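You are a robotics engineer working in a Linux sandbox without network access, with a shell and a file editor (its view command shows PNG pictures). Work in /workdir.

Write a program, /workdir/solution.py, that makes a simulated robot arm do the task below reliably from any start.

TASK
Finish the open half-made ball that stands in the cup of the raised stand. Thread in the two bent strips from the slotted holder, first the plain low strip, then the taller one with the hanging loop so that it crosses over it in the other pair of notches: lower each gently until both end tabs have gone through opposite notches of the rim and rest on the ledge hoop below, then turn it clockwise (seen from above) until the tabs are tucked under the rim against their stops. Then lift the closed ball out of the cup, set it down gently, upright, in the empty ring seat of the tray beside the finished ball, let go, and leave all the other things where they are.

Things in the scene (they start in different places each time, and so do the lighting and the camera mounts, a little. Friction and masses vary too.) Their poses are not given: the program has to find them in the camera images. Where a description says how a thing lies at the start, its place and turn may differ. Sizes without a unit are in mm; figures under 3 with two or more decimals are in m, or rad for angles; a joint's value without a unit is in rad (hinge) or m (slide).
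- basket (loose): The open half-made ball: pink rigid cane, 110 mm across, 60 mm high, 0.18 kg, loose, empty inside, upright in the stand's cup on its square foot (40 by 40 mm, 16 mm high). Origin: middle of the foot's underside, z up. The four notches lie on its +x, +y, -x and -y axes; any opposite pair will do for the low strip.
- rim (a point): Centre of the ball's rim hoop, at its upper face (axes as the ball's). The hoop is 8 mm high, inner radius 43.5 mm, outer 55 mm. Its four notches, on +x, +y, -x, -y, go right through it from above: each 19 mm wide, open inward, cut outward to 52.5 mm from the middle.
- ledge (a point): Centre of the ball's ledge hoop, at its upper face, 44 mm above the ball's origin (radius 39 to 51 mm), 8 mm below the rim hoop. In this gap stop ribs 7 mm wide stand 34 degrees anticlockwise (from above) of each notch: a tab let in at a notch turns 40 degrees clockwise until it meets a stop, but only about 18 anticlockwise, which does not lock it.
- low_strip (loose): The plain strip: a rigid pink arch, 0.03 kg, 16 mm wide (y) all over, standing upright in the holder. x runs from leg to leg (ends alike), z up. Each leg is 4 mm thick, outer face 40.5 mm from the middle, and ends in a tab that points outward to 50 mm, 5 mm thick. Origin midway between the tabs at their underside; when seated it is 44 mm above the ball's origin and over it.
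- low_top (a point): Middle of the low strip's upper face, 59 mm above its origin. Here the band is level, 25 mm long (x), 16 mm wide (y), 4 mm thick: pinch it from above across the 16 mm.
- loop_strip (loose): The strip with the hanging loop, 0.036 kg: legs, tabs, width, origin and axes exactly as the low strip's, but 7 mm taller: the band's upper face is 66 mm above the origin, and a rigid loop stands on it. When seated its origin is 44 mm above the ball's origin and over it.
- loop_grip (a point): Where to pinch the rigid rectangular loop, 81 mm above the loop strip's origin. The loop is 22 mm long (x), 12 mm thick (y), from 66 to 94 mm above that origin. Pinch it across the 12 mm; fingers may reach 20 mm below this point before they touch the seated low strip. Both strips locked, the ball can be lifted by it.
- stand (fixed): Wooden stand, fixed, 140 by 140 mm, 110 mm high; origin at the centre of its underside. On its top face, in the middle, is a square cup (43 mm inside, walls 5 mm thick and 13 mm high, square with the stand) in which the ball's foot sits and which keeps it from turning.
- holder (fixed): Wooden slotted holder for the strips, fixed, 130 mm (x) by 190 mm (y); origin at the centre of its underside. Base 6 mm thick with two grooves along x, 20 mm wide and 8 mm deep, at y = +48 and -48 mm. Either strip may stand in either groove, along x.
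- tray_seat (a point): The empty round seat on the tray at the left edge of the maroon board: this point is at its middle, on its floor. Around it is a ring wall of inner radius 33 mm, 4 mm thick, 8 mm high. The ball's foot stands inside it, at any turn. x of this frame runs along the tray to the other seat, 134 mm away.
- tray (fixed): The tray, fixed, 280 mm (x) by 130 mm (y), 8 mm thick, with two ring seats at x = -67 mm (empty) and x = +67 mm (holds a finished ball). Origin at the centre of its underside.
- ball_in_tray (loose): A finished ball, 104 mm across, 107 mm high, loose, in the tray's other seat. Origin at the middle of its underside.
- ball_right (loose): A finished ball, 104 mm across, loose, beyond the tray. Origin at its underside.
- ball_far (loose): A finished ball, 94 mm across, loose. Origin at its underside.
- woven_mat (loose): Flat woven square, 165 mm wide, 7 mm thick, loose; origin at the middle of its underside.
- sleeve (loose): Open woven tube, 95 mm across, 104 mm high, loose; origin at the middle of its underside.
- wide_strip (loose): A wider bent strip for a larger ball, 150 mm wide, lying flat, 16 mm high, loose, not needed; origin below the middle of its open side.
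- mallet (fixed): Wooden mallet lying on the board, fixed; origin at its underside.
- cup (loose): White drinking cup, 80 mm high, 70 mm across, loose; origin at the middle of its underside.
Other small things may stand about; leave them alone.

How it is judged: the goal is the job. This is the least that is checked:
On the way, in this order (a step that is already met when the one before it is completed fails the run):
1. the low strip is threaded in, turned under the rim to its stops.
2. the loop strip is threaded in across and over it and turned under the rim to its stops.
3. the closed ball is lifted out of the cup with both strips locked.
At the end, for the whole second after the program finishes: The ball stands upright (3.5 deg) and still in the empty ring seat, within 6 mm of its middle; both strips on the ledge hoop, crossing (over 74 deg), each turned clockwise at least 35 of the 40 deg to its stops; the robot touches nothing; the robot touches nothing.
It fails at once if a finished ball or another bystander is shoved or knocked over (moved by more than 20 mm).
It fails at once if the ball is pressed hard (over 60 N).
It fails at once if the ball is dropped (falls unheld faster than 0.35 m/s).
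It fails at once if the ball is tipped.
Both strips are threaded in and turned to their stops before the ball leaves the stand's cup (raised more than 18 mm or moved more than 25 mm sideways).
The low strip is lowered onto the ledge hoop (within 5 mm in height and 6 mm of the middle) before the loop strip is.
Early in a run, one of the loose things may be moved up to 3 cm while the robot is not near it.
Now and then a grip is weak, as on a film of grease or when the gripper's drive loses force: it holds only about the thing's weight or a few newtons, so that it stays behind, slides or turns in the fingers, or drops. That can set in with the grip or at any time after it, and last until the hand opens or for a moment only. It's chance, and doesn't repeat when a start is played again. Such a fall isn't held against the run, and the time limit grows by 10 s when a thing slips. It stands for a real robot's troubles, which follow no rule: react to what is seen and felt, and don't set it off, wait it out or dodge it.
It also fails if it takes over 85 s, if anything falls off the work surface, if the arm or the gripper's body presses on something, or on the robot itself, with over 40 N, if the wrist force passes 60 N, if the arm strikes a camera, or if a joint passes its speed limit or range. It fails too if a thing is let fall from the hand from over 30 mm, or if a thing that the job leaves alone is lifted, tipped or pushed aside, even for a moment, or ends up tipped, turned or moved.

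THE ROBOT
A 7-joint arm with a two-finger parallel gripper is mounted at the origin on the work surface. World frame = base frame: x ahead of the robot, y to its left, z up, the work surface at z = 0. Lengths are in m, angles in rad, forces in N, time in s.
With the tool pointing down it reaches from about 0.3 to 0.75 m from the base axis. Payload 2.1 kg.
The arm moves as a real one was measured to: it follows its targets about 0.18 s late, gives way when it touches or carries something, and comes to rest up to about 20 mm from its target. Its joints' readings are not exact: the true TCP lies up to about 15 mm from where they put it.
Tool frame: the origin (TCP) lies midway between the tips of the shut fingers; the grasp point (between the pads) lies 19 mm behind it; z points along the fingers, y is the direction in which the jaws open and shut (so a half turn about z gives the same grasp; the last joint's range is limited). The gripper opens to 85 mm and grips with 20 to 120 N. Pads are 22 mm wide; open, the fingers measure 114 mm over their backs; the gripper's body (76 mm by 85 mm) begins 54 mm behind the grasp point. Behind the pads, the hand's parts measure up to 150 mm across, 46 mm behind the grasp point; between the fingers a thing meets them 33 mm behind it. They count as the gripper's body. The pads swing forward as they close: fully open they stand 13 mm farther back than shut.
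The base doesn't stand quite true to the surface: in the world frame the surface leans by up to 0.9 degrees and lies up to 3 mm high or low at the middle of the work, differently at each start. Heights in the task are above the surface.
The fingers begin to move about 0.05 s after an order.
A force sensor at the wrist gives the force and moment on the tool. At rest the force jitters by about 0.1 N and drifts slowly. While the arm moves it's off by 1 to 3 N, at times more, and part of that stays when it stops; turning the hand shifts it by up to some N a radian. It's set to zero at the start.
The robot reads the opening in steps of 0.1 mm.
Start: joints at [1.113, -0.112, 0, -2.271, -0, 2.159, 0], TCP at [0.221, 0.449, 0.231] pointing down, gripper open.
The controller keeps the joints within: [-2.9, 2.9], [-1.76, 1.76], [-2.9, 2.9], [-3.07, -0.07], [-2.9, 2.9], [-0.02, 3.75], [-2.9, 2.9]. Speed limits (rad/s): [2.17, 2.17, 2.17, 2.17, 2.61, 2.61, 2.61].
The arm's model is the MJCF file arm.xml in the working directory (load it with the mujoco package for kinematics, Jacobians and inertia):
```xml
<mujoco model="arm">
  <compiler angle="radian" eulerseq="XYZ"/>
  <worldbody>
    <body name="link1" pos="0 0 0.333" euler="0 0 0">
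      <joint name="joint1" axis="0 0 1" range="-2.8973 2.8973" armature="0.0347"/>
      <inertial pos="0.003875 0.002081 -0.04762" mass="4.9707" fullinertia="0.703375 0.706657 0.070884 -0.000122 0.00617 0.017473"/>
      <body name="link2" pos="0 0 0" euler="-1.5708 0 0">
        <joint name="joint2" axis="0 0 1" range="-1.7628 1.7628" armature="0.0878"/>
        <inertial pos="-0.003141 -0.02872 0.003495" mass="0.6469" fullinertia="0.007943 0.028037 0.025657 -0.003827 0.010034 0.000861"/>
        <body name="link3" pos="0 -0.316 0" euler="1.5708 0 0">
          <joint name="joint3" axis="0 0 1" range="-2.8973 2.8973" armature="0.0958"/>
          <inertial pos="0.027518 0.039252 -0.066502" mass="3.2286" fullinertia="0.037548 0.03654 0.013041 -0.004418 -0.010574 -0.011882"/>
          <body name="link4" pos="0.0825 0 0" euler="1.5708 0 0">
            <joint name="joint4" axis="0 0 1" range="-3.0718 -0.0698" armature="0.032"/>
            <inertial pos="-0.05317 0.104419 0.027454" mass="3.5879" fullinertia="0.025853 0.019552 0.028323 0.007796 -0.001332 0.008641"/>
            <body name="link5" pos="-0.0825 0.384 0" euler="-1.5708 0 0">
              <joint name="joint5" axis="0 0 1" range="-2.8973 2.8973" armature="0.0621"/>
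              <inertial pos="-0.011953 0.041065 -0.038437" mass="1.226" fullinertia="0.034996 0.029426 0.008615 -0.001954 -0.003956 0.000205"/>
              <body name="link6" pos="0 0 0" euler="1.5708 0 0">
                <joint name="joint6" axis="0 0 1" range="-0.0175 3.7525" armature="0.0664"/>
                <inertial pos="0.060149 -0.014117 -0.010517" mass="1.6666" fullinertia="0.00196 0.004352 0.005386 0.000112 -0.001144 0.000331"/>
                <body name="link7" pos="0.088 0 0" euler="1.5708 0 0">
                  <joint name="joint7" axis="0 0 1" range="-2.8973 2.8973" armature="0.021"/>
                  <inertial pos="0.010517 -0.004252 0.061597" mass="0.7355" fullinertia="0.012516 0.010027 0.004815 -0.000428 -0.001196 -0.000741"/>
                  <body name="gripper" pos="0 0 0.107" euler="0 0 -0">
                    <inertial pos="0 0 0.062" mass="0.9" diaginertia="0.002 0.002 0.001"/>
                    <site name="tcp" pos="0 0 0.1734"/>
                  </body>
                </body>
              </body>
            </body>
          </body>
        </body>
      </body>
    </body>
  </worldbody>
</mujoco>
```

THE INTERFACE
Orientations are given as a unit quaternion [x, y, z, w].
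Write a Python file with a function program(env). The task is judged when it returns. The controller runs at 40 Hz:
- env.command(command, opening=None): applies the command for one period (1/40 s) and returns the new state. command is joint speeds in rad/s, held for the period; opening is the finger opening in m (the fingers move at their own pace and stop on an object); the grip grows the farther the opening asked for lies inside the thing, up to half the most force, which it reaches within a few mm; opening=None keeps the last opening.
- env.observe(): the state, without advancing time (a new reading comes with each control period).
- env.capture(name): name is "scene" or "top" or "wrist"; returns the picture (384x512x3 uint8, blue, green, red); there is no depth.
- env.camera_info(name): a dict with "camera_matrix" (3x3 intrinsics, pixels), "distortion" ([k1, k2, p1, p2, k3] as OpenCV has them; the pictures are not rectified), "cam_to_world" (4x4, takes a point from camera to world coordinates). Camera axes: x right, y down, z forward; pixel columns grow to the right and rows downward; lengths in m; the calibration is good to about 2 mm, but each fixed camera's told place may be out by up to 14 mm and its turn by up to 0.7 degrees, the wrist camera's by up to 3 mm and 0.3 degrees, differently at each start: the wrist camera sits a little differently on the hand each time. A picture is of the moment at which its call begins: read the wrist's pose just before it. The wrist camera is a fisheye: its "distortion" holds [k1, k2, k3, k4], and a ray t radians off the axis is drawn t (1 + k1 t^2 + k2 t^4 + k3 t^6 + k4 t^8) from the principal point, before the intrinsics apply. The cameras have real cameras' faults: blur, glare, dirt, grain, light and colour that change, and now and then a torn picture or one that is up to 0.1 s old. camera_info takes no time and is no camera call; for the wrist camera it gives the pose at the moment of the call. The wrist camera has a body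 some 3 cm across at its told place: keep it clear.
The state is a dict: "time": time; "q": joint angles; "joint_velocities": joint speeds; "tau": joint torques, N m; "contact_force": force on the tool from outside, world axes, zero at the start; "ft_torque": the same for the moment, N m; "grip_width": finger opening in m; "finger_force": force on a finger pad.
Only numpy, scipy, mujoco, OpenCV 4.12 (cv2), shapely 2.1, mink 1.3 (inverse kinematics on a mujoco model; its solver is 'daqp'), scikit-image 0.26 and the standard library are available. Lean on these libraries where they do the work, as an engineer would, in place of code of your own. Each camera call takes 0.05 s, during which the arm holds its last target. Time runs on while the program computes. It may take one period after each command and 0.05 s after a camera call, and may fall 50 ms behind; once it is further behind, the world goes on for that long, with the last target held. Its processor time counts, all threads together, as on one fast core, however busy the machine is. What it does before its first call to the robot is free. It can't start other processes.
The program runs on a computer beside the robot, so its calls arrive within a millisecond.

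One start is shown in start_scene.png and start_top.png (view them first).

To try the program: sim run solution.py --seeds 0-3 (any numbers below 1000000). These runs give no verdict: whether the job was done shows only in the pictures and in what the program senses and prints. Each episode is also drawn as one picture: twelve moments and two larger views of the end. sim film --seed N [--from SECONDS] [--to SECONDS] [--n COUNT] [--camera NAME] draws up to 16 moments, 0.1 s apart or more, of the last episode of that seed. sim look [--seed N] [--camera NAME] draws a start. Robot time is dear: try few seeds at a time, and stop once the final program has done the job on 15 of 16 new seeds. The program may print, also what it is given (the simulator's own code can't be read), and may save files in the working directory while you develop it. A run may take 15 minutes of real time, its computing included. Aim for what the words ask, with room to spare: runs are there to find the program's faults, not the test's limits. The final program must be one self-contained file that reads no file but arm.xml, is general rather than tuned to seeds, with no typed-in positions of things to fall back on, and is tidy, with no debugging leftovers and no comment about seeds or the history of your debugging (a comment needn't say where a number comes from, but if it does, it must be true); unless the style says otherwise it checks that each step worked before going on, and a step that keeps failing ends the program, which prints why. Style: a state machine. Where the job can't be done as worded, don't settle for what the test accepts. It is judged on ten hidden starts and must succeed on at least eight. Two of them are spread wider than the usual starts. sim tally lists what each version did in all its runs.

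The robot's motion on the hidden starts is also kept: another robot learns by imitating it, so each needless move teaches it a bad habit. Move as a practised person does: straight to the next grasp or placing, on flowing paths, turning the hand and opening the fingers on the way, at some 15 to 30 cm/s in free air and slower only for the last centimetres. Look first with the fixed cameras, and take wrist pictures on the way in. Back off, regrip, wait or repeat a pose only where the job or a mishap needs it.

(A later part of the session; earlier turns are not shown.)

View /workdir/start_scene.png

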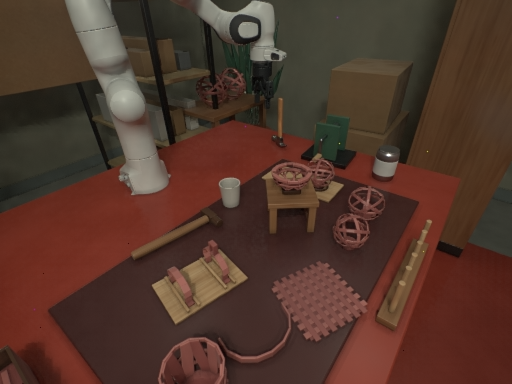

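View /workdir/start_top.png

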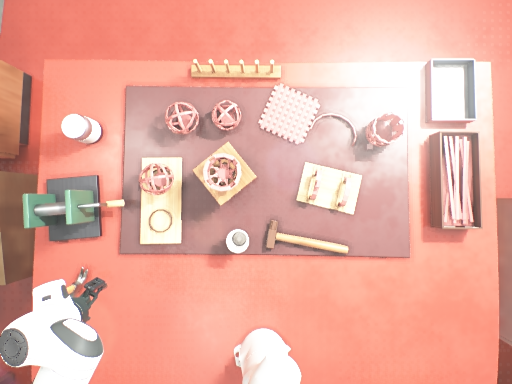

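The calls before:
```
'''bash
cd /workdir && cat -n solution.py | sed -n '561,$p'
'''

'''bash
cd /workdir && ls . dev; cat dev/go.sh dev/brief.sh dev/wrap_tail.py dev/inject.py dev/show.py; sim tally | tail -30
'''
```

```text
   561	        t, q, speed = self.time, self.state["q"], self.state["joint_velocities"]
   562	        self.base = self.base + sum(s[0] for s in self.strokes if s[1] + s[2] < t)
   563	        self.strokes = [s for s in self.strokes if s[1] + s[2] >= t]
   564	        self.posture = self.joints_at(t)
   565	        error = self.posture - q + 0.05 * ((self.joints_at(t + 0.01) - self.posture) / 0.01 - speed)
   566	        h = 0.04
   567	        before, ahead, after = (self.joints_at(t + self.DELAY + pause / 2 + k * h) for k in (-1, 0, 1))
   568	        velocity = (after - before) / (2 * h)
   569	
   570	        # The three big joints also make up for the position error that the others leave.
   571	        T = self.forward(q)
   572	        J = self.jacobian(T[:3, 3] - 0.04 * T[:3, 2])[:3]
   573	        error[[0, 1, 3]] = np.linalg.solve(J[:, [0, 1, 3]], J @ error)
   574	
   575	        J = self.jacobian(self.data.xpos[-1])
   576	        spring = self.JOINT_SPRING + J.T * self.HAND_SPRING @ J
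   577	        damper = self.JOINT_DAMPER + J.T * self.HAND_DAMPER @ J
   578	        torque = np.zeros(7)
   579	        mujoco.mj_makeM(self.model, self.data)
   580	        mujoco.mj_mulM(self.model, self.data, torque, (before - 2 * ahead + after) / h ** 2)
   581	        if not self.yielding:
   582	            self.load += DT * (4 * spring @ np.clip(error, -0.01, 0.01) + 0.15 * self.FRICTION * np.tanh(error / 0.002))
   583	        torque += damper @ velocity + self.load + self.payload * J[2]
   584	        torque += 0.92 * self.FRICTION * np.tanh((velocity + 0.7 * error) / 0.0008)
   585	        wanted = ahead + 0.5 * error + np.linalg.solve(spring, torque)
   586	
   587	        command = np.clip((wanted - self.target) / DT, -2.0, 2.0)
   588	        self.target += command * DT
   589	        self.observe(self.env.command(command, self.opening))
   590	        self.forces = self.forces[-15:] + [self.wrench()]
   591	        self.guard()
   592	
   593	    def run(self, duration):
   594	        end = self.time + duration
   595	        while self.time < end - 1e-6:
   596	            self.step()
   597	
   598	
   599	# ---------------------------------------------------------------- the job
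   600	
   601	class Mishap(Exception):
   602	    """A step did not work. `remedy` is the state that deals with it; without one the job ends."""
   603	
   604	    def __init__(self, why, remedy=None):
   605	        super().__init__(why)
   606	        self.remedy = remedy
   607	
   608	
   609	class Job:
   610	    """The state machine. Each state is a method that checks its result and returns the next state.
   611	
   612	    survey -> fetch -> grasp -> carry -> thread -> lock -> let_go (low strip)
   613	           -> fetch -> grasp -> carry -> thread -> lock -> move_ball -> set_down -> withdraw (loop strip)
   614	    After a mishap: regrip, set_back, put_back, find_strip, find_in_ball or find_ball; all lead back to grasp.
   615	    """
   616	
   617	    SPEED = 0.23
   618	    TURN_RATE = 0.85
   619	    TRIES = 4
   620	    # How well a pose is known before a fit: shifts along, and turns about, the thing's own axes.
   621	    FREE = [0.01, 0.01, 0.01, 0.03, 0.03, 0.1]
   622	    TRACKED = [0.004, 0.004, 0.003, 0.008, 0.008, 0.03]
   623	    STANDING = [0.004, 0.002, 0.0005, 0.003, 0.003, 0.03]
   624	    GRIPPED = [0.002, 0.002, 0.0005, 0.004, 0.004, 0.004]
   625	    SLID = [0.003, 0.001, 0.003, 0.004, 0.05, 0.004]
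   626	
   627	    def __init__(self, env):
   628	        self.plans = {"tray": Plan([(rect(280, 130, 67), TRAY_FLOOR), (hoop(30, 39), 0.012)], 2 * np.pi),
   629	                      "ball": Plan([(rect(140, 140), STAND_HEIGHT), (hoop(42, 55), 0.170)], np.pi / 2),
   630	                      "holder": Plan([(rect(130, 190), GROOVE_FLOOR)], np.pi)}
   631	        self.low = Strip("low strip", LOW_STRIP, top=0.059, tips=0.043, width=0.016)
   632	        self.loop = Strip("loop strip", LOOP_STRIP, top=0.094, tips=0.070, width=0.012)
   633	        model = mujoco.MjModel.from_xml_path("arm.xml")
   634	        self.env, self.arm = env, Arm(env, model)
   635	        self.arm.guard = self.feel_grip
   636	        self.strip = self.low        # the strip in work
   637	        self.layout = {}             # rough poses from the top camera
   638	        self.holder = self.ball = self.tray = None      # tracks in the world
   639	        self.slot = None             # track of the strip on the holder
   640	        self.grip = self.hanging = None                 # tracks of the strip and of the ball in the hand
   641	        self.grasped = None          # where the strip sat in the hand when it was taken
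   642	        self.standing = None         # pose of the strip that the fingers are about to close on
   643	        self.lifted_from = None      # pose of the hand before it lifted the ball
   644	        self.after_grasp = None      # the state that follows that grasp
   645	        self.if_lost = None          # the state to go to if the fingers turn out empty
   646	        self.shifted = 0             # pictures that showed the strip well away from where it was taken
   647	        self.turn = 0.0              # how far the strip in work has been turned from its notches
   648	        self.notch = 0.0             # yaw of the notches in use, in the ball's frame
   649	        self.locked = []             # (strip, yaw in the ball's frame)
   650	        self.evidence = 0.0          # positive if the low strip stands in the holder's +y groove
   651	        self.mount = np.eye(4)       # correction of the wrist camera's place on the hand
   652	        self.pad_offsets = []
   653	        self.mishaps = Counter()
   654	
   655	    def run(self):
   656	        arm, state = self.arm, self.survey
   657	        while state:
   658	            self.say(f"{state.__name__} ({self.strip.name})")
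   659	            try:
   660	                state = state()
   661	            except Mishap as mishap:
   662	                self.say(f"mishap: {mishap}")
   663	                self.mishaps[str(mishap)] += 1
   664	                arm.brake()
   665	                arm.yielding = False
   666	                state = mishap.remedy if self.mishaps[str(mishap)] < self.TRIES else None
   667	                if not state:
   668	                    self.if_lost = None
   669	                    arm.run(0.4)
   670	                    return self.say(f"giving up: {mishap}")
   671	        self.say("done")
   672	
   673	    def say(self, text):
   674	        print(f"{self.arm.state['time']:5.1f} s  {text}")
   675	
   676	    # ---- sensing
   677	
   678	    def feel_grip(self):
   679	        """Runs every period; while something should be in the fingers, they must not be shut."""
   680	        if self.if_lost and self.arm.state["grip_width"] < self.strip.width - 0.005:
   681	            remedy, self.if_lost = self.if_lost, None
   682	            raise Mishap(f"the {self.strip.name} has slipped out of the fingers", remedy)
   683	
   684	    def grip_is_weak(self):
   685	        return self.arm.state["finger_force"] < FIRM_GRIP
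   686	
   687	    def fixed_view(self, name):
   688	        picture = self.env.capture(name)
   689	        self.arm.observe()
   690	        return View(picture, self.env.camera_info(name), fisheye=False)
   691	
   692	    def wrist_view(self):
   693	        """A wrist picture taken in passing, with the hand's pose and speed at that moment."""
   694	        arm = self.arm
   695	        arm.step(pause=0.05)
   696	        info, hand = self.env.camera_info("wrist"), arm.hand()
   697	        speed = arm.speed_at(hand[:3, 3])
   698	        picture = self.env.capture("wrist")
   699	        arm.observe()
   700	        view = View(picture, info, fisheye=True, tick=arm.keep_up)
   701	        view.camera = hand @ self.mount @ inv(hand) @ view.camera
   702	        view.hand, view.speed = hand, speed
   703	        view.fingers = (OPEN_HAND if arm.state["grip_width"] > 0.025 else SHUT_HAND, hand)
   704	        return view
   705	
   706	    def follow(self, view, track, shape, others, reach, good=0.52):
   707	        """Fit a standing thing; `reach` is how far off the guess may be if it has not been seen yet."""
   708	        T = track.pose
   709	        edges = view.visible(shape, T, others)
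   710	        if len(edges) < (35 if track.fits else 0.38 * len(shape.edges)):
   711	            return None
   712	        if track.fits:
   713	            lag = np.outer(np.linspace(0, 0.1, 9), view.speed @ T[:3, :3])
   714	            shifts = grid(*[span(0.004, 0.002)] * 2, [0])[:, None] + lag
   715	            T, _ = view.search(edges, [T], shifts.reshape(-1, 3), toll=2.0)
   716	        else:
   717	            T, _ = view.search(edges, [T], grid(*[span(reach, 0.003)] * 2, span(reach / 3, 0.008)), most=50)
   718	            T, _ = view.search(edges, [T @ turned(a) for a in span(8 * DEG, 2 * DEG)],
   719	                               grid(*[span(0.003, 0.0015)] * 2, span(0.006, 0.003)))
   720	            edges = view.visible(shape, T, others)
   721	        T, match = view.fit(edges, T, self.TRACKED if len(track.fits) >= 3 else self.FREE, (5, 4, 3, 2))
   722	        if match < good:
   723	            if len(track.fits) == 1:
   724	                track.fits.clear()
   725	            return None
   726	        track.add(T, view.speed, view.hand[:3, 3])
   727	        return T
   728	
   729	    def look_at_pads(self, view):
   730	        """Correct the wrist camera's sideways place by where it sees the open pads."""
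   731	        edges = view.visible(PADS, view.hand)
   732	        T, _ = view.search(edges, [view.hand], grid(span(0.006, 0.001), span(0.004, 0.0005), [0]))
   733	        T, match = view.fit(edges, T, [0.003, 0.003, 0.001, 1e-4, 1e-4, 1e-4])
   734	        if match > 0.5:
   735	            self.pad_offsets.append(self.mount[1, 3] - (inv(view.hand) @ T)[1, 3])
   736	            self.mount = pose((0, np.median(self.pad_offsets), 0))
   737	
   738	    @staticmethod
   739	    def match_groove(view, strip, start, others):
   740	        edges = view.visible(strip.shape, start, others)
   741	        return view.search(edges, [start], grid(span(0.036, 0.001), span(0.001, 0.001), [0]), most=200, toll=2.0)
   742	
   743	    def weigh_grooves(self, view, holder, others):
   744	        """Gather evidence for which strip stands in which groove."""
   745	        grooves = [pose((0, y, GROOVE_FLOOR)) for y in (GROOVE_Y, -GROOVE_Y)]
   746	        for sign, groove in zip((1, -1), grooves):
   747	            low, loop = (self.match_groove(view, s, holder @ groove, others)[1] for s in (self.low, self.loop))
   748	            self.evidence += sign * (low - loop)
   749	        self.low.home, self.loop.home = grooves if self.evidence > 0 else grooves[::-1]
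   750	
   751	    def look_at_holder(self, view):
   752	        holder = self.follow(view, self.holder, HOLDER, [view.fingers], 0.045)
   753	        if holder is None:
   754	            return
   755	        others = [view.fingers, (HOLDER, holder)]
   756	        if self.grasped is None and len(self.holder.fits) <= 3:
   757	            before = self.evidence
   758	            self.weigh_grooves(view, holder, others)
   759	            if before * self.evidence <= 0:
   760	                self.slot = Track(self.low.home)
   761	        T, _ = self.match_groove(view, self.strip, holder @ self.strip.home, others)
   762	        T, match = view.fit(view.visible(self.strip.shape, T, others), T, self.STANDING)
   763	        if match > 0.3:
   764	            self.slot.add(inv(holder) @ T, eye=view.hand[:3, 3])
   765	
   766	    def look_at_grip(self, view):
   767	        """Fit the strip in the fingers, and notice if it has slid or swung there."""
   768	        start = view.hand @ self.grip.pose
   769	        edges = view.visible(self.strip.shape, start, [view.fingers])
   770	        T, score = view.search(edges, [start], grid(span(0.003, 0.0005), span(0.002, 0.0005), [0]), toll=10.0)
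   771	        T, match = view.fit(edges, T, self.GRIPPED)
   772	
   773	        pivot = view.hand @ raised(0.014)
   774	        swung = [pivot @ pose(r=(0, a, 0)) @ inv(pivot) @ T for a in span(24 * DEG, 4 * DEG)]
   775	        moved, moved_score = view.search(edges, swung, grid(span(0.004, 0.001), [0], np.arange(-0.016, 0.005, 0.004)))
   776	        if moved_score > score + 0.05:
   777	            moved, moved_match = view.fit(view.visible(self.strip.shape, moved, [view.fingers]), moved, self.SLID)
   778	            if moved_match > max(match + 0.15, 0.5):
   779	                self.grip = Track(inv(view.hand) @ moved)
   780	                T, match = moved, moved_match
   781	        if match > 0.27:
   782	            self.grip.add(inv(view.hand) @ T)
   783	            shift = to_coords(inv(self.grasped) @ self.grip.pose)
   784	            self.shifted += abs(shift[2]) > 0.007 or abs(shift[4]) > 6 * DEG
   785	
   786	    def in_ball(self, ball):
   787	        return [(strip.shape, ball @ turned(yaw)) for strip, yaw in self.locked]
   788	
   789	    def look_at_ball(self, view, reach=0.024, good=0.5):
   790	        held = [(self.strip.shape, view.hand @ self.grip.pose)] if self.if_lost else []
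   791	        return self.follow(view, self.ball, BALL, [view.fingers, *held, *self.in_ball(self.ball.pose)], reach, good)
   792	
   793	    def look_at_tray(self, view, ball):
   794	        neighbour = self.tray.pose @ pose((SEAT_PITCH, 0, LEDGE_HEIGHT))
   795	        others = [view.fingers, (BALL_BULK, ball), (BALL_BULK, neighbour), *self.in_ball(ball)]
   796	        self.follow(view, self.tray, TRAY, others, 0.021)
   797	
   798	    def guess(self, name, source, track):
   799	        """A start for one thing, from the top camera's layout and the wrist camera's view of another."""
   800	        x, seen = to_coords(self.layout[name]), to_coords(track.pose)
   801	        x[:3] += seen[:3] - self.layout[source][:3, 3]
   802	        x[3:5] = seen[3:5]
   803	        start = Track(from_coords(x))
   804	        start.leans = [seen[3:5]] * 3
   805	        return start
   806	
   807	    # ---- moving
   808	
   809	    def stroke_time(self, distance, turn=0.0):
   810	        return max(0.3 + distance / self.SPEED, 0.2 + abs(turn) / self.TURN_RATE, 0.5)
   811	
   812	    def hop(self, goal, height, clear_up, clear_down):
   813	        """Up to `height`, across and down to `goal` in one arc; the last `clear_*` at either end are vertical."""
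   814	        arm = self.arm
   815	        step = arm.step_to(goal)
   816	        up = max(height - arm.goal()[2], step[2], 0.0)
   817	        down = up - step[2]
   818	        step[2] = 0
   819	        up_time, down_time = self.stroke_time(up), self.stroke_time(down)
   820	        across_time = self.stroke_time(np.linalg.norm(step[:3]), step[5])
   821	
   822	        def share(clear, whole):
< truncated lines 263-440 >
...   self.look_at_ball(view)
  1001	
  1002	        if np.linalg.norm(arm.step_to(aim())[:2]) > 0.05:
  1003	            self.hop(aim(), self.over_notch(max(self.ball_top() + 0.015, HOVER + 0.01))[2, 3],
  1004	                     self.stand_clearance(), self.ball_top() - HOVER)
  1005	        else:
  1006	            self.hop(aim(), 0.0, 0.012, 0.0)
  1007	        arm.run(0.3)
  1008	        self.close_in(look, aim, lambda: len(self.ball.fits) >= 3, Mishap("the ball is not seen on the stand"))
  1009	        return self.thread
  1010	
  1011	    def thread(self):
  1012	        """Lower the tabs through the notches onto the ledge."""
  1013	        arm = self.arm
  1014	        mouth = RIM_HEIGHT + 0.006
  1015	
  1016	        def look(view):
  1017	            self.look_at_grip(view)
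  1018	            self.look_at_ball(view)
  1019	
  1020	        arm.rise(mouth - HOVER, 0.8)
  1021	        self.watch(look, lambda: self.over_notch(mouth), 0.35, 0.075)
  1022	        touched = self.lower(mouth + 0.006, 0.025, 1.8)
  1023	        self.turn = 0.0
  1024	        if touched and (inv(self.ball.pose) @ arm.hand() @ self.grip.pose)[2, 3] > 0.009:
  1025	            why = f"the {self.strip.name} caught on the rim"
  1026	            raise Mishap(why, self.put_back if self.mishaps[why] == 1 else self.carry)
  1027	        if self.shifted >= 2:
  1028	            raise Mishap(f"the {self.strip.name} sits askew in the fingers", self.find_in_ball)
  1029	        if not touched or self.grip_is_weak():
  1030	            raise Mishap(f"the grip on the {self.strip.name} is too weak to turn it", self.regrip)
  1031	        return self.lock
  1032	
  1033	    def lock(self):
  1034	        """Turn the strip clockwise until its stops are felt, and check the turn in a picture."""
  1035	        arm, strip = self.arm, self.strip
  1036	        arm.rise(0.001, 0.25)
  1037	        start = from_coords(arm.goal()) @ self.grip.pose
  1038	
  1039	        def step_to_turn(angle):
  1040	            return arm.step_to(start @ turned(-angle) @ inv(self.grip.pose))
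  1041	
  1042	        # The first strip also takes up the ball's play in the cup.
  1043	        quick = max(LOCK_TURN - self.turn - (2 if strip is self.low else 4.5) * DEG, 0.0)
  1044	        quick_time = 0.4 + quick / 1.1
  1045	        rest = arm.felt()
  1046	        arm.yielding = True
  1047	        arm.stroke(step_to_turn(quick), quick_time, 0.05)
  1048	        arm.glide(step_to_turn(quick + 17 * DEG), 1.6, quick_time - 0.2)
  1049	        stopped = False
  1050	        while arm.time_left() > 0 and not stopped:
  1051	            arm.step()
  1052	            stopped = arm.felt(2)[5] - rest[5] > STOP_TORQUE
  1053	        arm.halt()
  1054	        arm.stroke([0, 0, 0, 0, 0, 0.7 * DEG], 0.15, -0.05)       # takes the strain off the cup
  1055	        arm.yielding = False
  1056	
  1057	        self.ball.fits.clear()
  1058	        view = self.wrist_view()
  1059	        self.look_at_ball(view, 0.009, 0.45)
  1060	        self.turn = wrap(self.notch - yaw_of(inv(self.ball.pose) @ view.hand @ self.grip.pose), np.pi)
  1061	        self.say(f"turned {self.turn / DEG:.1f} deg")
  1062	        if not stopped or self.turn < LOCKED:
  1063	            raise Mishap(f"the {strip.name} was not felt to reach its stops", self.find_in_ball)
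  1064	        return self.lock_done()
  1065	
  1066	    def lock_done(self):
  1067	        if self.strip is self.low:
  1068	            self.locked = [(self.low, self.notch - LOCK_TURN)]
  1069	            return self.let_go
  1070	        self.locked = [self.locked[0], (self.loop, self.notch - LOCK_TURN)]
  1071	        return self.move_ball
  1072	
  1073	    def let_go(self):
  1074	        self.open_fingers()
  1075	        self.strip = self.loop
  1076	        return self.fetch
  1077	
  1078	    def move_ball(self):
  1079	        """Lift the ball by its loop and bring it over the empty seat."""
  1080	        arm = self.arm
  1081	        if self.grip_is_weak():
  1082	            raise Mishap("the grip is too weak to lift the ball", self.regrip)
  1083	        self.tray = self.tray or self.guess("tray", "ball", self.ball)
  1084	        self.tray.fits.clear()
  1085	        x = to_coords(inv(arm.hand()) @ self.ball.pose)
  1086	        x[2:5] = to_coords(self.grip.pose)[2:5] - [TAB_PLAY, 0, 0]
  1087	        self.hanging = Track(from_coords(x))
  1088	        yaw = x[5] + max(arm.goal()[5], np.arctan2(self.tray.pose[1, 3], self.tray.pose[0, 3]) - WRIST_RANGE)
  1089	
  1090	        def aim():
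  1091	            seat = to_coords(self.tray.pose @ raised(LEDGE_HEIGHT + 0.025))
  1092	            return from_coords(np.r_[seat[:5], yaw]) @ inv(self.hanging.pose)
  1093	
  1094	        def look(view):
  1095	            ball = view.hand @ self.hanging.pose
  1096	            others = [view.fingers, *self.in_ball(ball)]
  1097	            edges = view.visible(BALL, ball, others)
  1098	            T, match = view.fit(edges, ball, [0.003, 0.003, 0.003, 0.01, 0.01, 0.03])
  1099	            if match < 0.55:
  1100	                T, _ = view.search(edges, [ball], grid(*[span(0.009, 0.0015)] * 2, np.arange(-0.024, 0.010, 0.003)))
  1101	                T, match = view.fit(edges, T, [0.003, 0.003, 0.003, 0.05, 0.05, 0.05], (6, 4, 3, 2))
  1102	            if match > 0.55:
  1103	                if np.linalg.norm((T - ball)[:3, 3]) > 0.003:
  1104	                    self.hanging = Track(inv(view.hand) @ T)
  1105	                self.hanging.add(inv(view.hand) @ T)
  1106	            self.look_at_tray(view, ball)
  1107	
  1108	        near = np.linalg.norm(arm.step_to(aim())[:2]) < 0.04
  1109	        over_cup = self.tray.pose[2, 3] - TRAY_FLOOR + STAND_HEIGHT + LEDGE_HEIGHT + 0.036 - x[2]
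  1110	        self.lifted_from = from_coords(arm.goal())
  1111	        self.hop(aim(), 0.0 if near else over_cup, max(over_cup - arm.goal()[2] - 0.016, 0.015), 0.0 if near else 0.075)
  1112	        arm.payload = BALL_WEIGHT
  1113	        end = arm.time + 0.35
  1114	        while arm.time < end:
  1115	            arm.step()
  1116	            if self.grip_is_weak():
  1117	                raise Mishap("the grip gave way as the ball was lifted", self.set_back)
  1118	        self.close_in(look, aim, lambda: self.tray.fits, Mishap("the empty seat is not seen"))
  1119	        return self.set_down
  1120	
  1121	    def set_down(self):
  1122	        """Lower the ball until the seat takes its weight."""
  1123	        touched = self.lower(0.040, 0.030, 1.6)
  1124	        foot = (inv(self.tray.pose) @ self.arm.hand() @ self.hanging.pose)[2, 3] - LEDGE_HEIGHT
  1125	        if touched and foot > 0.012:
  1126	            self.ball = Track(self.arm.hand() @ self.hanging.pose)
  1127	            raise Mishap("the ball met something above the seat", self.move_ball)
  1128	        if touched:
  1129	            self.arm.payload = 0.0
  1130	            self.arm.rise(-TAB_PLAY / 2, 0.2)
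  1131	            self.arm.run(0.2)
  1132	        return self.withdraw
  1133	
  1134	    def withdraw(self):
  1135	        """Let go, lift the hand clear and check the finished ball in a picture."""
  1136	        arm = self.arm
  1137	        self.ball = Track(self.tray.pose @ raised(LEDGE_HEIGHT) @ turned(
  1138	            yaw_of(inv(self.tray.pose) @ arm.hand() @ self.hanging.pose)))
  1139	        self.open_fingers()
  1140	        arm.rise(0.06, 0.65)
  1141	        arm.run(arm.time_left())
  1142	        for _ in range(3):
  1143	            view = self.wrist_view()
  1144	            self.look_at_tray(view, self.ball.pose)
  1145	            if self.look_at_ball(view, 0.009, 0.36) is not None:
  1146	                foot = inv(self.tray.pose) @ self.ball.pose @ raised(-LEDGE_HEIGHT)
  1147	                off, lean = np.linalg.norm(foot[:2, 3]), np.linalg.norm(to_coords(foot)[3:5])
  1148	                self.say(f"the ball is {off / MM:.1f} mm from the seat's middle and leans {lean / DEG:.1f} deg")
  1149	                if off < 0.006 and lean < 5 * DEG:
  1150	                    return None
  1151	        raise Mishap("the ball does not stand in the seat", self.find_ball)
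  1152	
  1153	    # ---- states after a mishap
  1154	
  1155	    def after_loss(self):
  1156	        """Decide where to look for what is no longer in the fingers."""
  1157	        self.open_fingers()
  1158	        if len(self.locked) == 2:
  1159	            return self.find_ball
  1160	        here = self.arm.hand()
  1161	        if np.linalg.norm((here - self.ball.pose)[:2, 3]) < 0.06:
  1162	            return self.find_in_ball
  1163	        return self.find_strip
  1164	
  1165	    def regrip(self):
  1166	        """Take a fresh hold of the strip where it rests on the ledge."""
  1167	        arm = self.arm
  1168	        self.open_fingers()
  1169	        self.standing = self.facing(self.ball.pose @ turned(self.notch - min(self.turn, LOCK_TURN - DEG)))
  1170	        self.after_grasp = self.move_ball if len(self.locked) == 2 else self.lock
  1171	        arm.steer(self.standing @ raised(self.strip.tips))
  1172	        arm.run(arm.time_left())
  1173	        return self.grasp
  1174	
  1175	    def set_back(self):
  1176	        """Return the ball to where it was lifted from."""
  1177	        self.arm.steer(self.lifted_from)
  1178	        self.arm.run(self.arm.time_left())
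  1179	        return self.regrip
  1180	
  1181	    def put_back(self):
  1182	        """Stand the strip on the holder again, which levels it for a fresh grip."""
  1183	        arm = self.arm
  1184	        place = self.holder.pose @ self.slot.pose @ raised(0.03) @ inv(self.grip.pose)
  1185	        far = np.linalg.norm(arm.step_to(place)[:2]) > 0.1
  1186	        height = self.over_notch(self.ball_top() + 0.015)[2, 3]
  1187	        self.hop(place, far * height, far * (height - arm.goal()[2]), self.stand_clearance())
  1188	        arm.run(arm.time_left() - 0.2)
  1189	        self.lower(0.045, 0.035, 1.8)
  1190	        self.open_fingers()
  1191	        return self.fetch
  1192	
  1193	    def view_from(self, T):
  1194	        """Move the open hand to T by way of a rise, and take a picture there."""
  1195	        self.open_fingers()
  1196	        self.hop(T, 0.0, 0.02, 0.0)
  1197	        self.arm.run(self.arm.time_left())
  1198	        return self.wrist_view()
  1199	
  1200	    def reach_for(self, strip_pose, then):
  1201	        """Come down round a standing strip that has just been seen from above."""
  1202	        self.standing, self.after_grasp = self.facing(strip_pose), then
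  1203	        self.hop(self.standing @ raised(self.strip.tips), 0.0, 0.0, self.strip.top - self.strip.tips + 0.005)
  1204	        self.arm.run(self.arm.time_left())
  1205	        return self.grasp
  1206	
  1207	    def find_in_ball(self):
  1208	        """Let go over the ball, see how the strip lies in it and take it anew."""
  1209	        strip, x = self.strip, self.arm.goal()
  1210	        x[:3] = apply(self.ball.pose, np.array([0, 0, strip.top + RIM_HEIGHT + 0.012]))
  1211	        view = self.view_from(from_coords(x))
  1212	        self.ball.fits.clear()
  1213	        self.look_at_ball(view)
  1214	        ball = self.ball.pose
  1215	        others = [view.fingers, (BALL, ball), *self.in_ball(ball)[:strip is self.loop]]
  1216	        starts = [ball @ turned(self.notch - a) @ raised(z)
  1217	                  for a in np.arange(-18, 46, 3) * DEG for z in (0, RIM_HEIGHT)]
  1218	        T, match = view.hunt(strip.shape, starts, grid(*[span(0.004, 0.001)] * 2, [0]), self.STANDING, others)
  1219	        if match < 0.38:
  1220	            return self.find_strip
  1221	        seen = to_coords(inv(ball) @ T)
  1222	        self.turn = wrap(self.notch - seen[5], np.pi)
  1223	        self.say(f"the {strip.name} stands {seen[2] / MM:.0f} mm above the ledge, turned {self.turn / DEG:.1f} deg")
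  1224	        if seen[2] > RIM_HEIGHT / 2:
  1225	            return self.reach_for(T, self.carry)
  1226	        if self.turn > LOCKED and strip is self.low:
  1227	            return self.lock_done()
  1228	        return self.reach_for(T, self.lock)
  1229	
  1230	    def find_strip(self):
  1231	        """Look for the strip standing on or about the holder."""
  1232	        strip = self.strip
  1233	        view = self.view_from(self.holder.pose @ strip.home @ raised(strip.top + 0.05))
  1234	        self.follow(view, self.holder, HOLDER, [view.fingers], 0.045)
  1235	        holder = self.holder.pose
  1236	        others = [view.fingers, (HOLDER, holder)]
  1237	        T, _ = self.match_groove(view, strip, holder @ strip.home, others)
  1238	        T, match = view.fit(view.visible(strip.shape, T, others), T, self.STANDING)
  1239	        if match < 0.42:
  1240	            starts = [holder @ strip.home @ raised(z) @ turned(a)
  1241	                      for a in span(40 * DEG, 5 * DEG) for z in (0, 0.008)]
  1242	            T, match = view.hunt(strip.shape, starts, grid(*[span(0.04, 0.002)] * 2, [0]), self.FREE, others)
  1243	        if match < 0.42:
  1244	            raise Mishap(f"the {strip.name} is not found standing")
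  1245	        strip.home = inv(holder) @ T
  1246	        self.slot = Track(strip.home)
  1247	        return self.reach_for(T, self.carry)
  1248	
  1249	    def find_ball(self):
  1250	        """Look for the closed ball below the hand, and take it by its loop again."""
  1251	        x = self.arm.goal()
  1252	        below = from_coords(x) @ self.hanging.pose
  1253	        x[2] += 0.02
  1254	        view = self.view_from(from_coords(x))
  1255	        board = self.tray.pose[2, 3] - TRAY_FLOOR + LEDGE_HEIGHT
  1256	        level = to_coords(below)
  1257	        starts = [from_coords(np.r_[level[:2], board + z, to_coords(self.tray.pose)[3:5], level[5] + a])
  1258	                  for z in (0, TRAY_FLOOR, STAND_HEIGHT, STAND_HEIGHT + 0.013) for a in span(45 * DEG, 7.5 * DEG)
  1259	                  if board + z < level[2] + 0.01]
  1260	        ball, match = view.hunt(BALL, starts, grid(*[span(0.06, 0.003)] * 2, [0]), self.FREE, [view.fingers])
  1261	        if match < 0.36:
  1262	            raise Mishap("the ball is not found upright")
  1263	        self.ball = Track(ball)
  1264	        starts = [ball @ turned(self.notch - a) for a in np.arange(0, 46, 3) * DEG]
  1265	        T, match = view.hunt(self.loop.shape, starts, grid(*[span(0.003, 0.001)] * 2, [0]), self.STANDING,
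  1266	                             [view.fingers, (BALL, ball)])
  1267	        if match < 0.35:
  1268	            raise Mishap("the ball's loop is not found")
  1269	        self.turn = wrap(self.notch - yaw_of(inv(ball) @ T), np.pi)
  1270	        in_cup = ball[2, 3] > board + STAND_HEIGHT - 0.006
  1271	        return self.reach_for(T, self.lock if in_cup else self.move_ball)
  1272	
  1273	
  1274	def program(env):
  1275	    cv2.setNumThreads(1)
  1276	    Job(env).run()
```

```text
.:
arm.xml
data
dev
m.png
m2.png
o.txt
pics
solution.py
start_scene.png
start_top.png

dev:
an1.py
an2.py
an3.py
an4.py
arm.py
brief.sh
coarse.py
common.py
f.py
go.sh
inject.py
m1.py
m2.py
m3.py
m4.py
occ.py
probe0.py
probe1.py
probe2.py
recorded.py
show.py
strip.py
t_survey.py
tune.py
vis.py
weak.py
wrap_tail.py
z.py
#!/bin/bash
cd /workdir; cat solution.py dev/wrap_tail.py $2 > dev/recorded.py
sim run dev/recorded.py --seeds $1 > o.txt
awk '/^seed [0-9]+:/{s=$2;sub(":","",s)} /SAVED/{system("mv "$2" data/run_"s".pkl")}' o.txt
grep -v SAVED o.txt
awk '/^seed [0-9]+:/{printf "\n%s\n",$0;next} /peaks/{sub(/.*limit\): /,"");print;next} /drawn|printed|SAVED/{next} / s  (fetch|grasp|let_go|survey|carry|thread|lock|move_ball|set_down|withdraw) /{printf "%s:%s ",$1,$3;next} {sub(/^ +/,"");print}' o.txt

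# ===== dev recorder
import pickle, os, time, traceback
_program=program
REC=dict(steps=[],pics=[],fits=[],marks=[])
class _Env:
    def __init__(s,e): s.e=e
    def observe(s): return s.e.observe()
    def camera_info(s,n): return s.e.camera_info(n)
    def capture(s,n):
        st=s.e.observe();i=s.e.camera_info(n);im=s.e.capture(n);REC['pics'].append((n,st,i,im));return im
    def command(s,c,o=None):
        st=s.e.command(c,o);a=REC.get('arm');REC['steps'].append((st,c,o,a.path(a.time+DT) if a else None));return st
_fit=View.fit
def fit(self,edges,start,*a,**k):
    T,m=_fit(self,edges,start,*a,**k);import sys
    REC['fits'].append((len(REC['pics'])-1,sys._getframe(1).f_code.co_name,edges[:,0].copy(),start,T,m,self.camera.copy()));return T,m
View.fit=fit
def program(env):
    cv2.setNumThreads(1)
    j=Job(_Env(env));REC['arm']=j.arm
    try: j.run()
    except Exception: print(traceback.format_exc())
    del REC['arm']
    n=f'/workdir/data/r_{int(time.time()*1000)%10**9}_{os.getpid()}.pkl';pickle.dump(REC,open(n,'wb'));print('SAVED',n)

# ===== dev fault injection: the fingers really let go for a moment
_cmd=_Env.command;_say=Job.say;ST=dict(t0=None,done=False)
def say(self,text):
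    _say(self,text)
    if text.startswith(FAULT[0]) and ST['t0'] is None: ST['t0']=self.arm.state['time']+FAULT[1];ST['w']=self.strip.width
Job.say=say
def command(s,c,o=None):
    t=s.e.observe()['time'];on=ST['t0'] is not None and ST['t0']<=t<ST['t0']+FAULT[2]
    st=_cmd(s,c,ST['w']+FAULT[3] if on and o<.02 else o)
    if on and FAULT[4]: st=dict(st,finger_force=58.)
    return st
_Env.command=command
import sys;sys.path.insert(0,'.')
from solution import *
import pickle
np.set_printoptions(precision=2,suppress=True,linewidth=220)
sd=sys.argv[1];mode=sys.argv[2];t0=float(sys.argv[3]);t1=float(sys.argv[4]);R=pickle.load(open(f'data/run_{sd}.pkl','rb'))
class E:
    def observe(s):return R['steps'][0][0]
A=Arm(E(),mujoco.MjModel.from_xml_path('arm.xml'));U=np.array([1e3]*3+[57.3]*3)
if 'f' in mode:
    for k,who,e,s,T,m,cam in R['fits']:
        st=R['pics'][k][1]
        if t0<=st['time']<=t1:
            H=A.forward(st['q']);rel=who in('look_at_grip','look_at_pads','look','look_at_hanging')
            print(f"{st['time']:.2f} {who:14s} n={len(e):3d} m={m:.2f}",to_coords(inv(H)@T if rel else T)*U,'hand',(H[:3,3]*1e3).round())
if 's' in mode:
    n=int(sys.argv[5]) if len(sys.argv)>5 else 2
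    for st,c,o,ref in R['steps'][::n]:
        if t0<=st['time']<=t1:
            x=to_coords(A.forward(st['q']),ref[5]);print(f"{st['time']:.2f}",(x*U)[[0,1,2,5]].round(1),((x-ref)*U).round(1),st['contact_force'].round(1),st['ft_torque'],round(st['grip_width']*1e3,1),round(st['finger_force'],1))
if 'p' in mode:
    ks=[k for k,p in enumerate(R['pics']) if t0<=p[1]['time']<=t1];ks=[ks[int(i)] for i in np.unique(np.linspace(0,len(ks)-1,9).round())];out=[]
    for k in ks:
        n,st,info,im=R['pics'][k];v=View(im,info,n=='wrist');im=cv2.convertScaleAbs(im,alpha=1.35 if n=='wrist' else 1)
        for kk,who,e,s,T,m,cam in R['fits']:
            if kk==k:
                v.camera=cam
                for u in np.rint(v.project(apply(T,e))).astype(int):
                    if 0<=u[0]<512 and 0<=u[1]<384: im[u[1],u[0]]=(0,255,0) if m>.45 else (255,255,0)
        cv2.putText(im,f"{st['time']:.2f}",(5,20),0,.6,(255,255,255),2);out.append(im)
    out+=[out[0]*0]*(-len(out)%3);cv2.imwrite('m.png',np.vstack([np.hstack(out[i:i+3]) for i in range(0,len(out),3)]))
versions 1-2: 21 runs
version 3, dev/probe2.py: 1 runs, on seeds 3; peak wrist force 2 N, highest fall 0 mm, largest shift of a thing to be left alone 0 mm
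version 4, dev/probe2.py: 1 runs, on seeds 4; peak wrist force 2 N, highest fall 0 mm, largest shift of a thing to be left alone 0 mm
version 5, dev/probe2.py: 1 runs, on seeds 7; peak wrist force 2 N, highest fall 0 mm, largest shift of a thing to be left alone 0 mm
version 6, dev/recorded.py: 1 runs, on seeds 3; peak wrist force 7 N, highest fall 3 mm, largest shift of a thing to be left alone 0 mm
version 7, dev/recorded.py: 8 runs, on seeds 0-2,4-8; peak wrist force 6 N, highest fall 3 mm, largest shift of a thing to be left alone 0 mm
version 8, dev/recorded.py: 12 runs, on seeds 0,9-19; peak wrist force 12 N, highest fall 3 mm, largest shift of a thing to be left alone 0 mm
version 9, dev/recorded.py: 8 runs, on seeds 0,11,14,19-23; peak wrist force 6 N, highest fall 3 mm, largest shift of a thing to be left alone 0 mm
version 10, dev/recorded.py: 1 runs, on seeds 24; peak wrist force 4 N, highest fall 3 mm, largest shift of a thing to be left alone 0 mm
version 11, dev/recorded.py: 1 runs, on seeds 25; peak wrist force 5 N, highest fall 3 mm, largest shift of a thing to be left alone 0 mm
version 12, dev/recorded.py: 1 runs, on seeds 26; peak wrist force 18 N, highest fall 3 mm, largest shift of a thing to be left alone 0 mm
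version 13, dev/recorded.py: 1 runs, on seeds 27; peak wrist force 6 N, highest fall 6 mm, largest shift of a thing to be left alone 0 mm
version 14, dev/recorded.py: 1 runs, on seeds 28; peak wrist force 3 N, highest fall 33 mm, largest shift of a thing to be left alone 0 mm
The program as it stands hasn't run.
```

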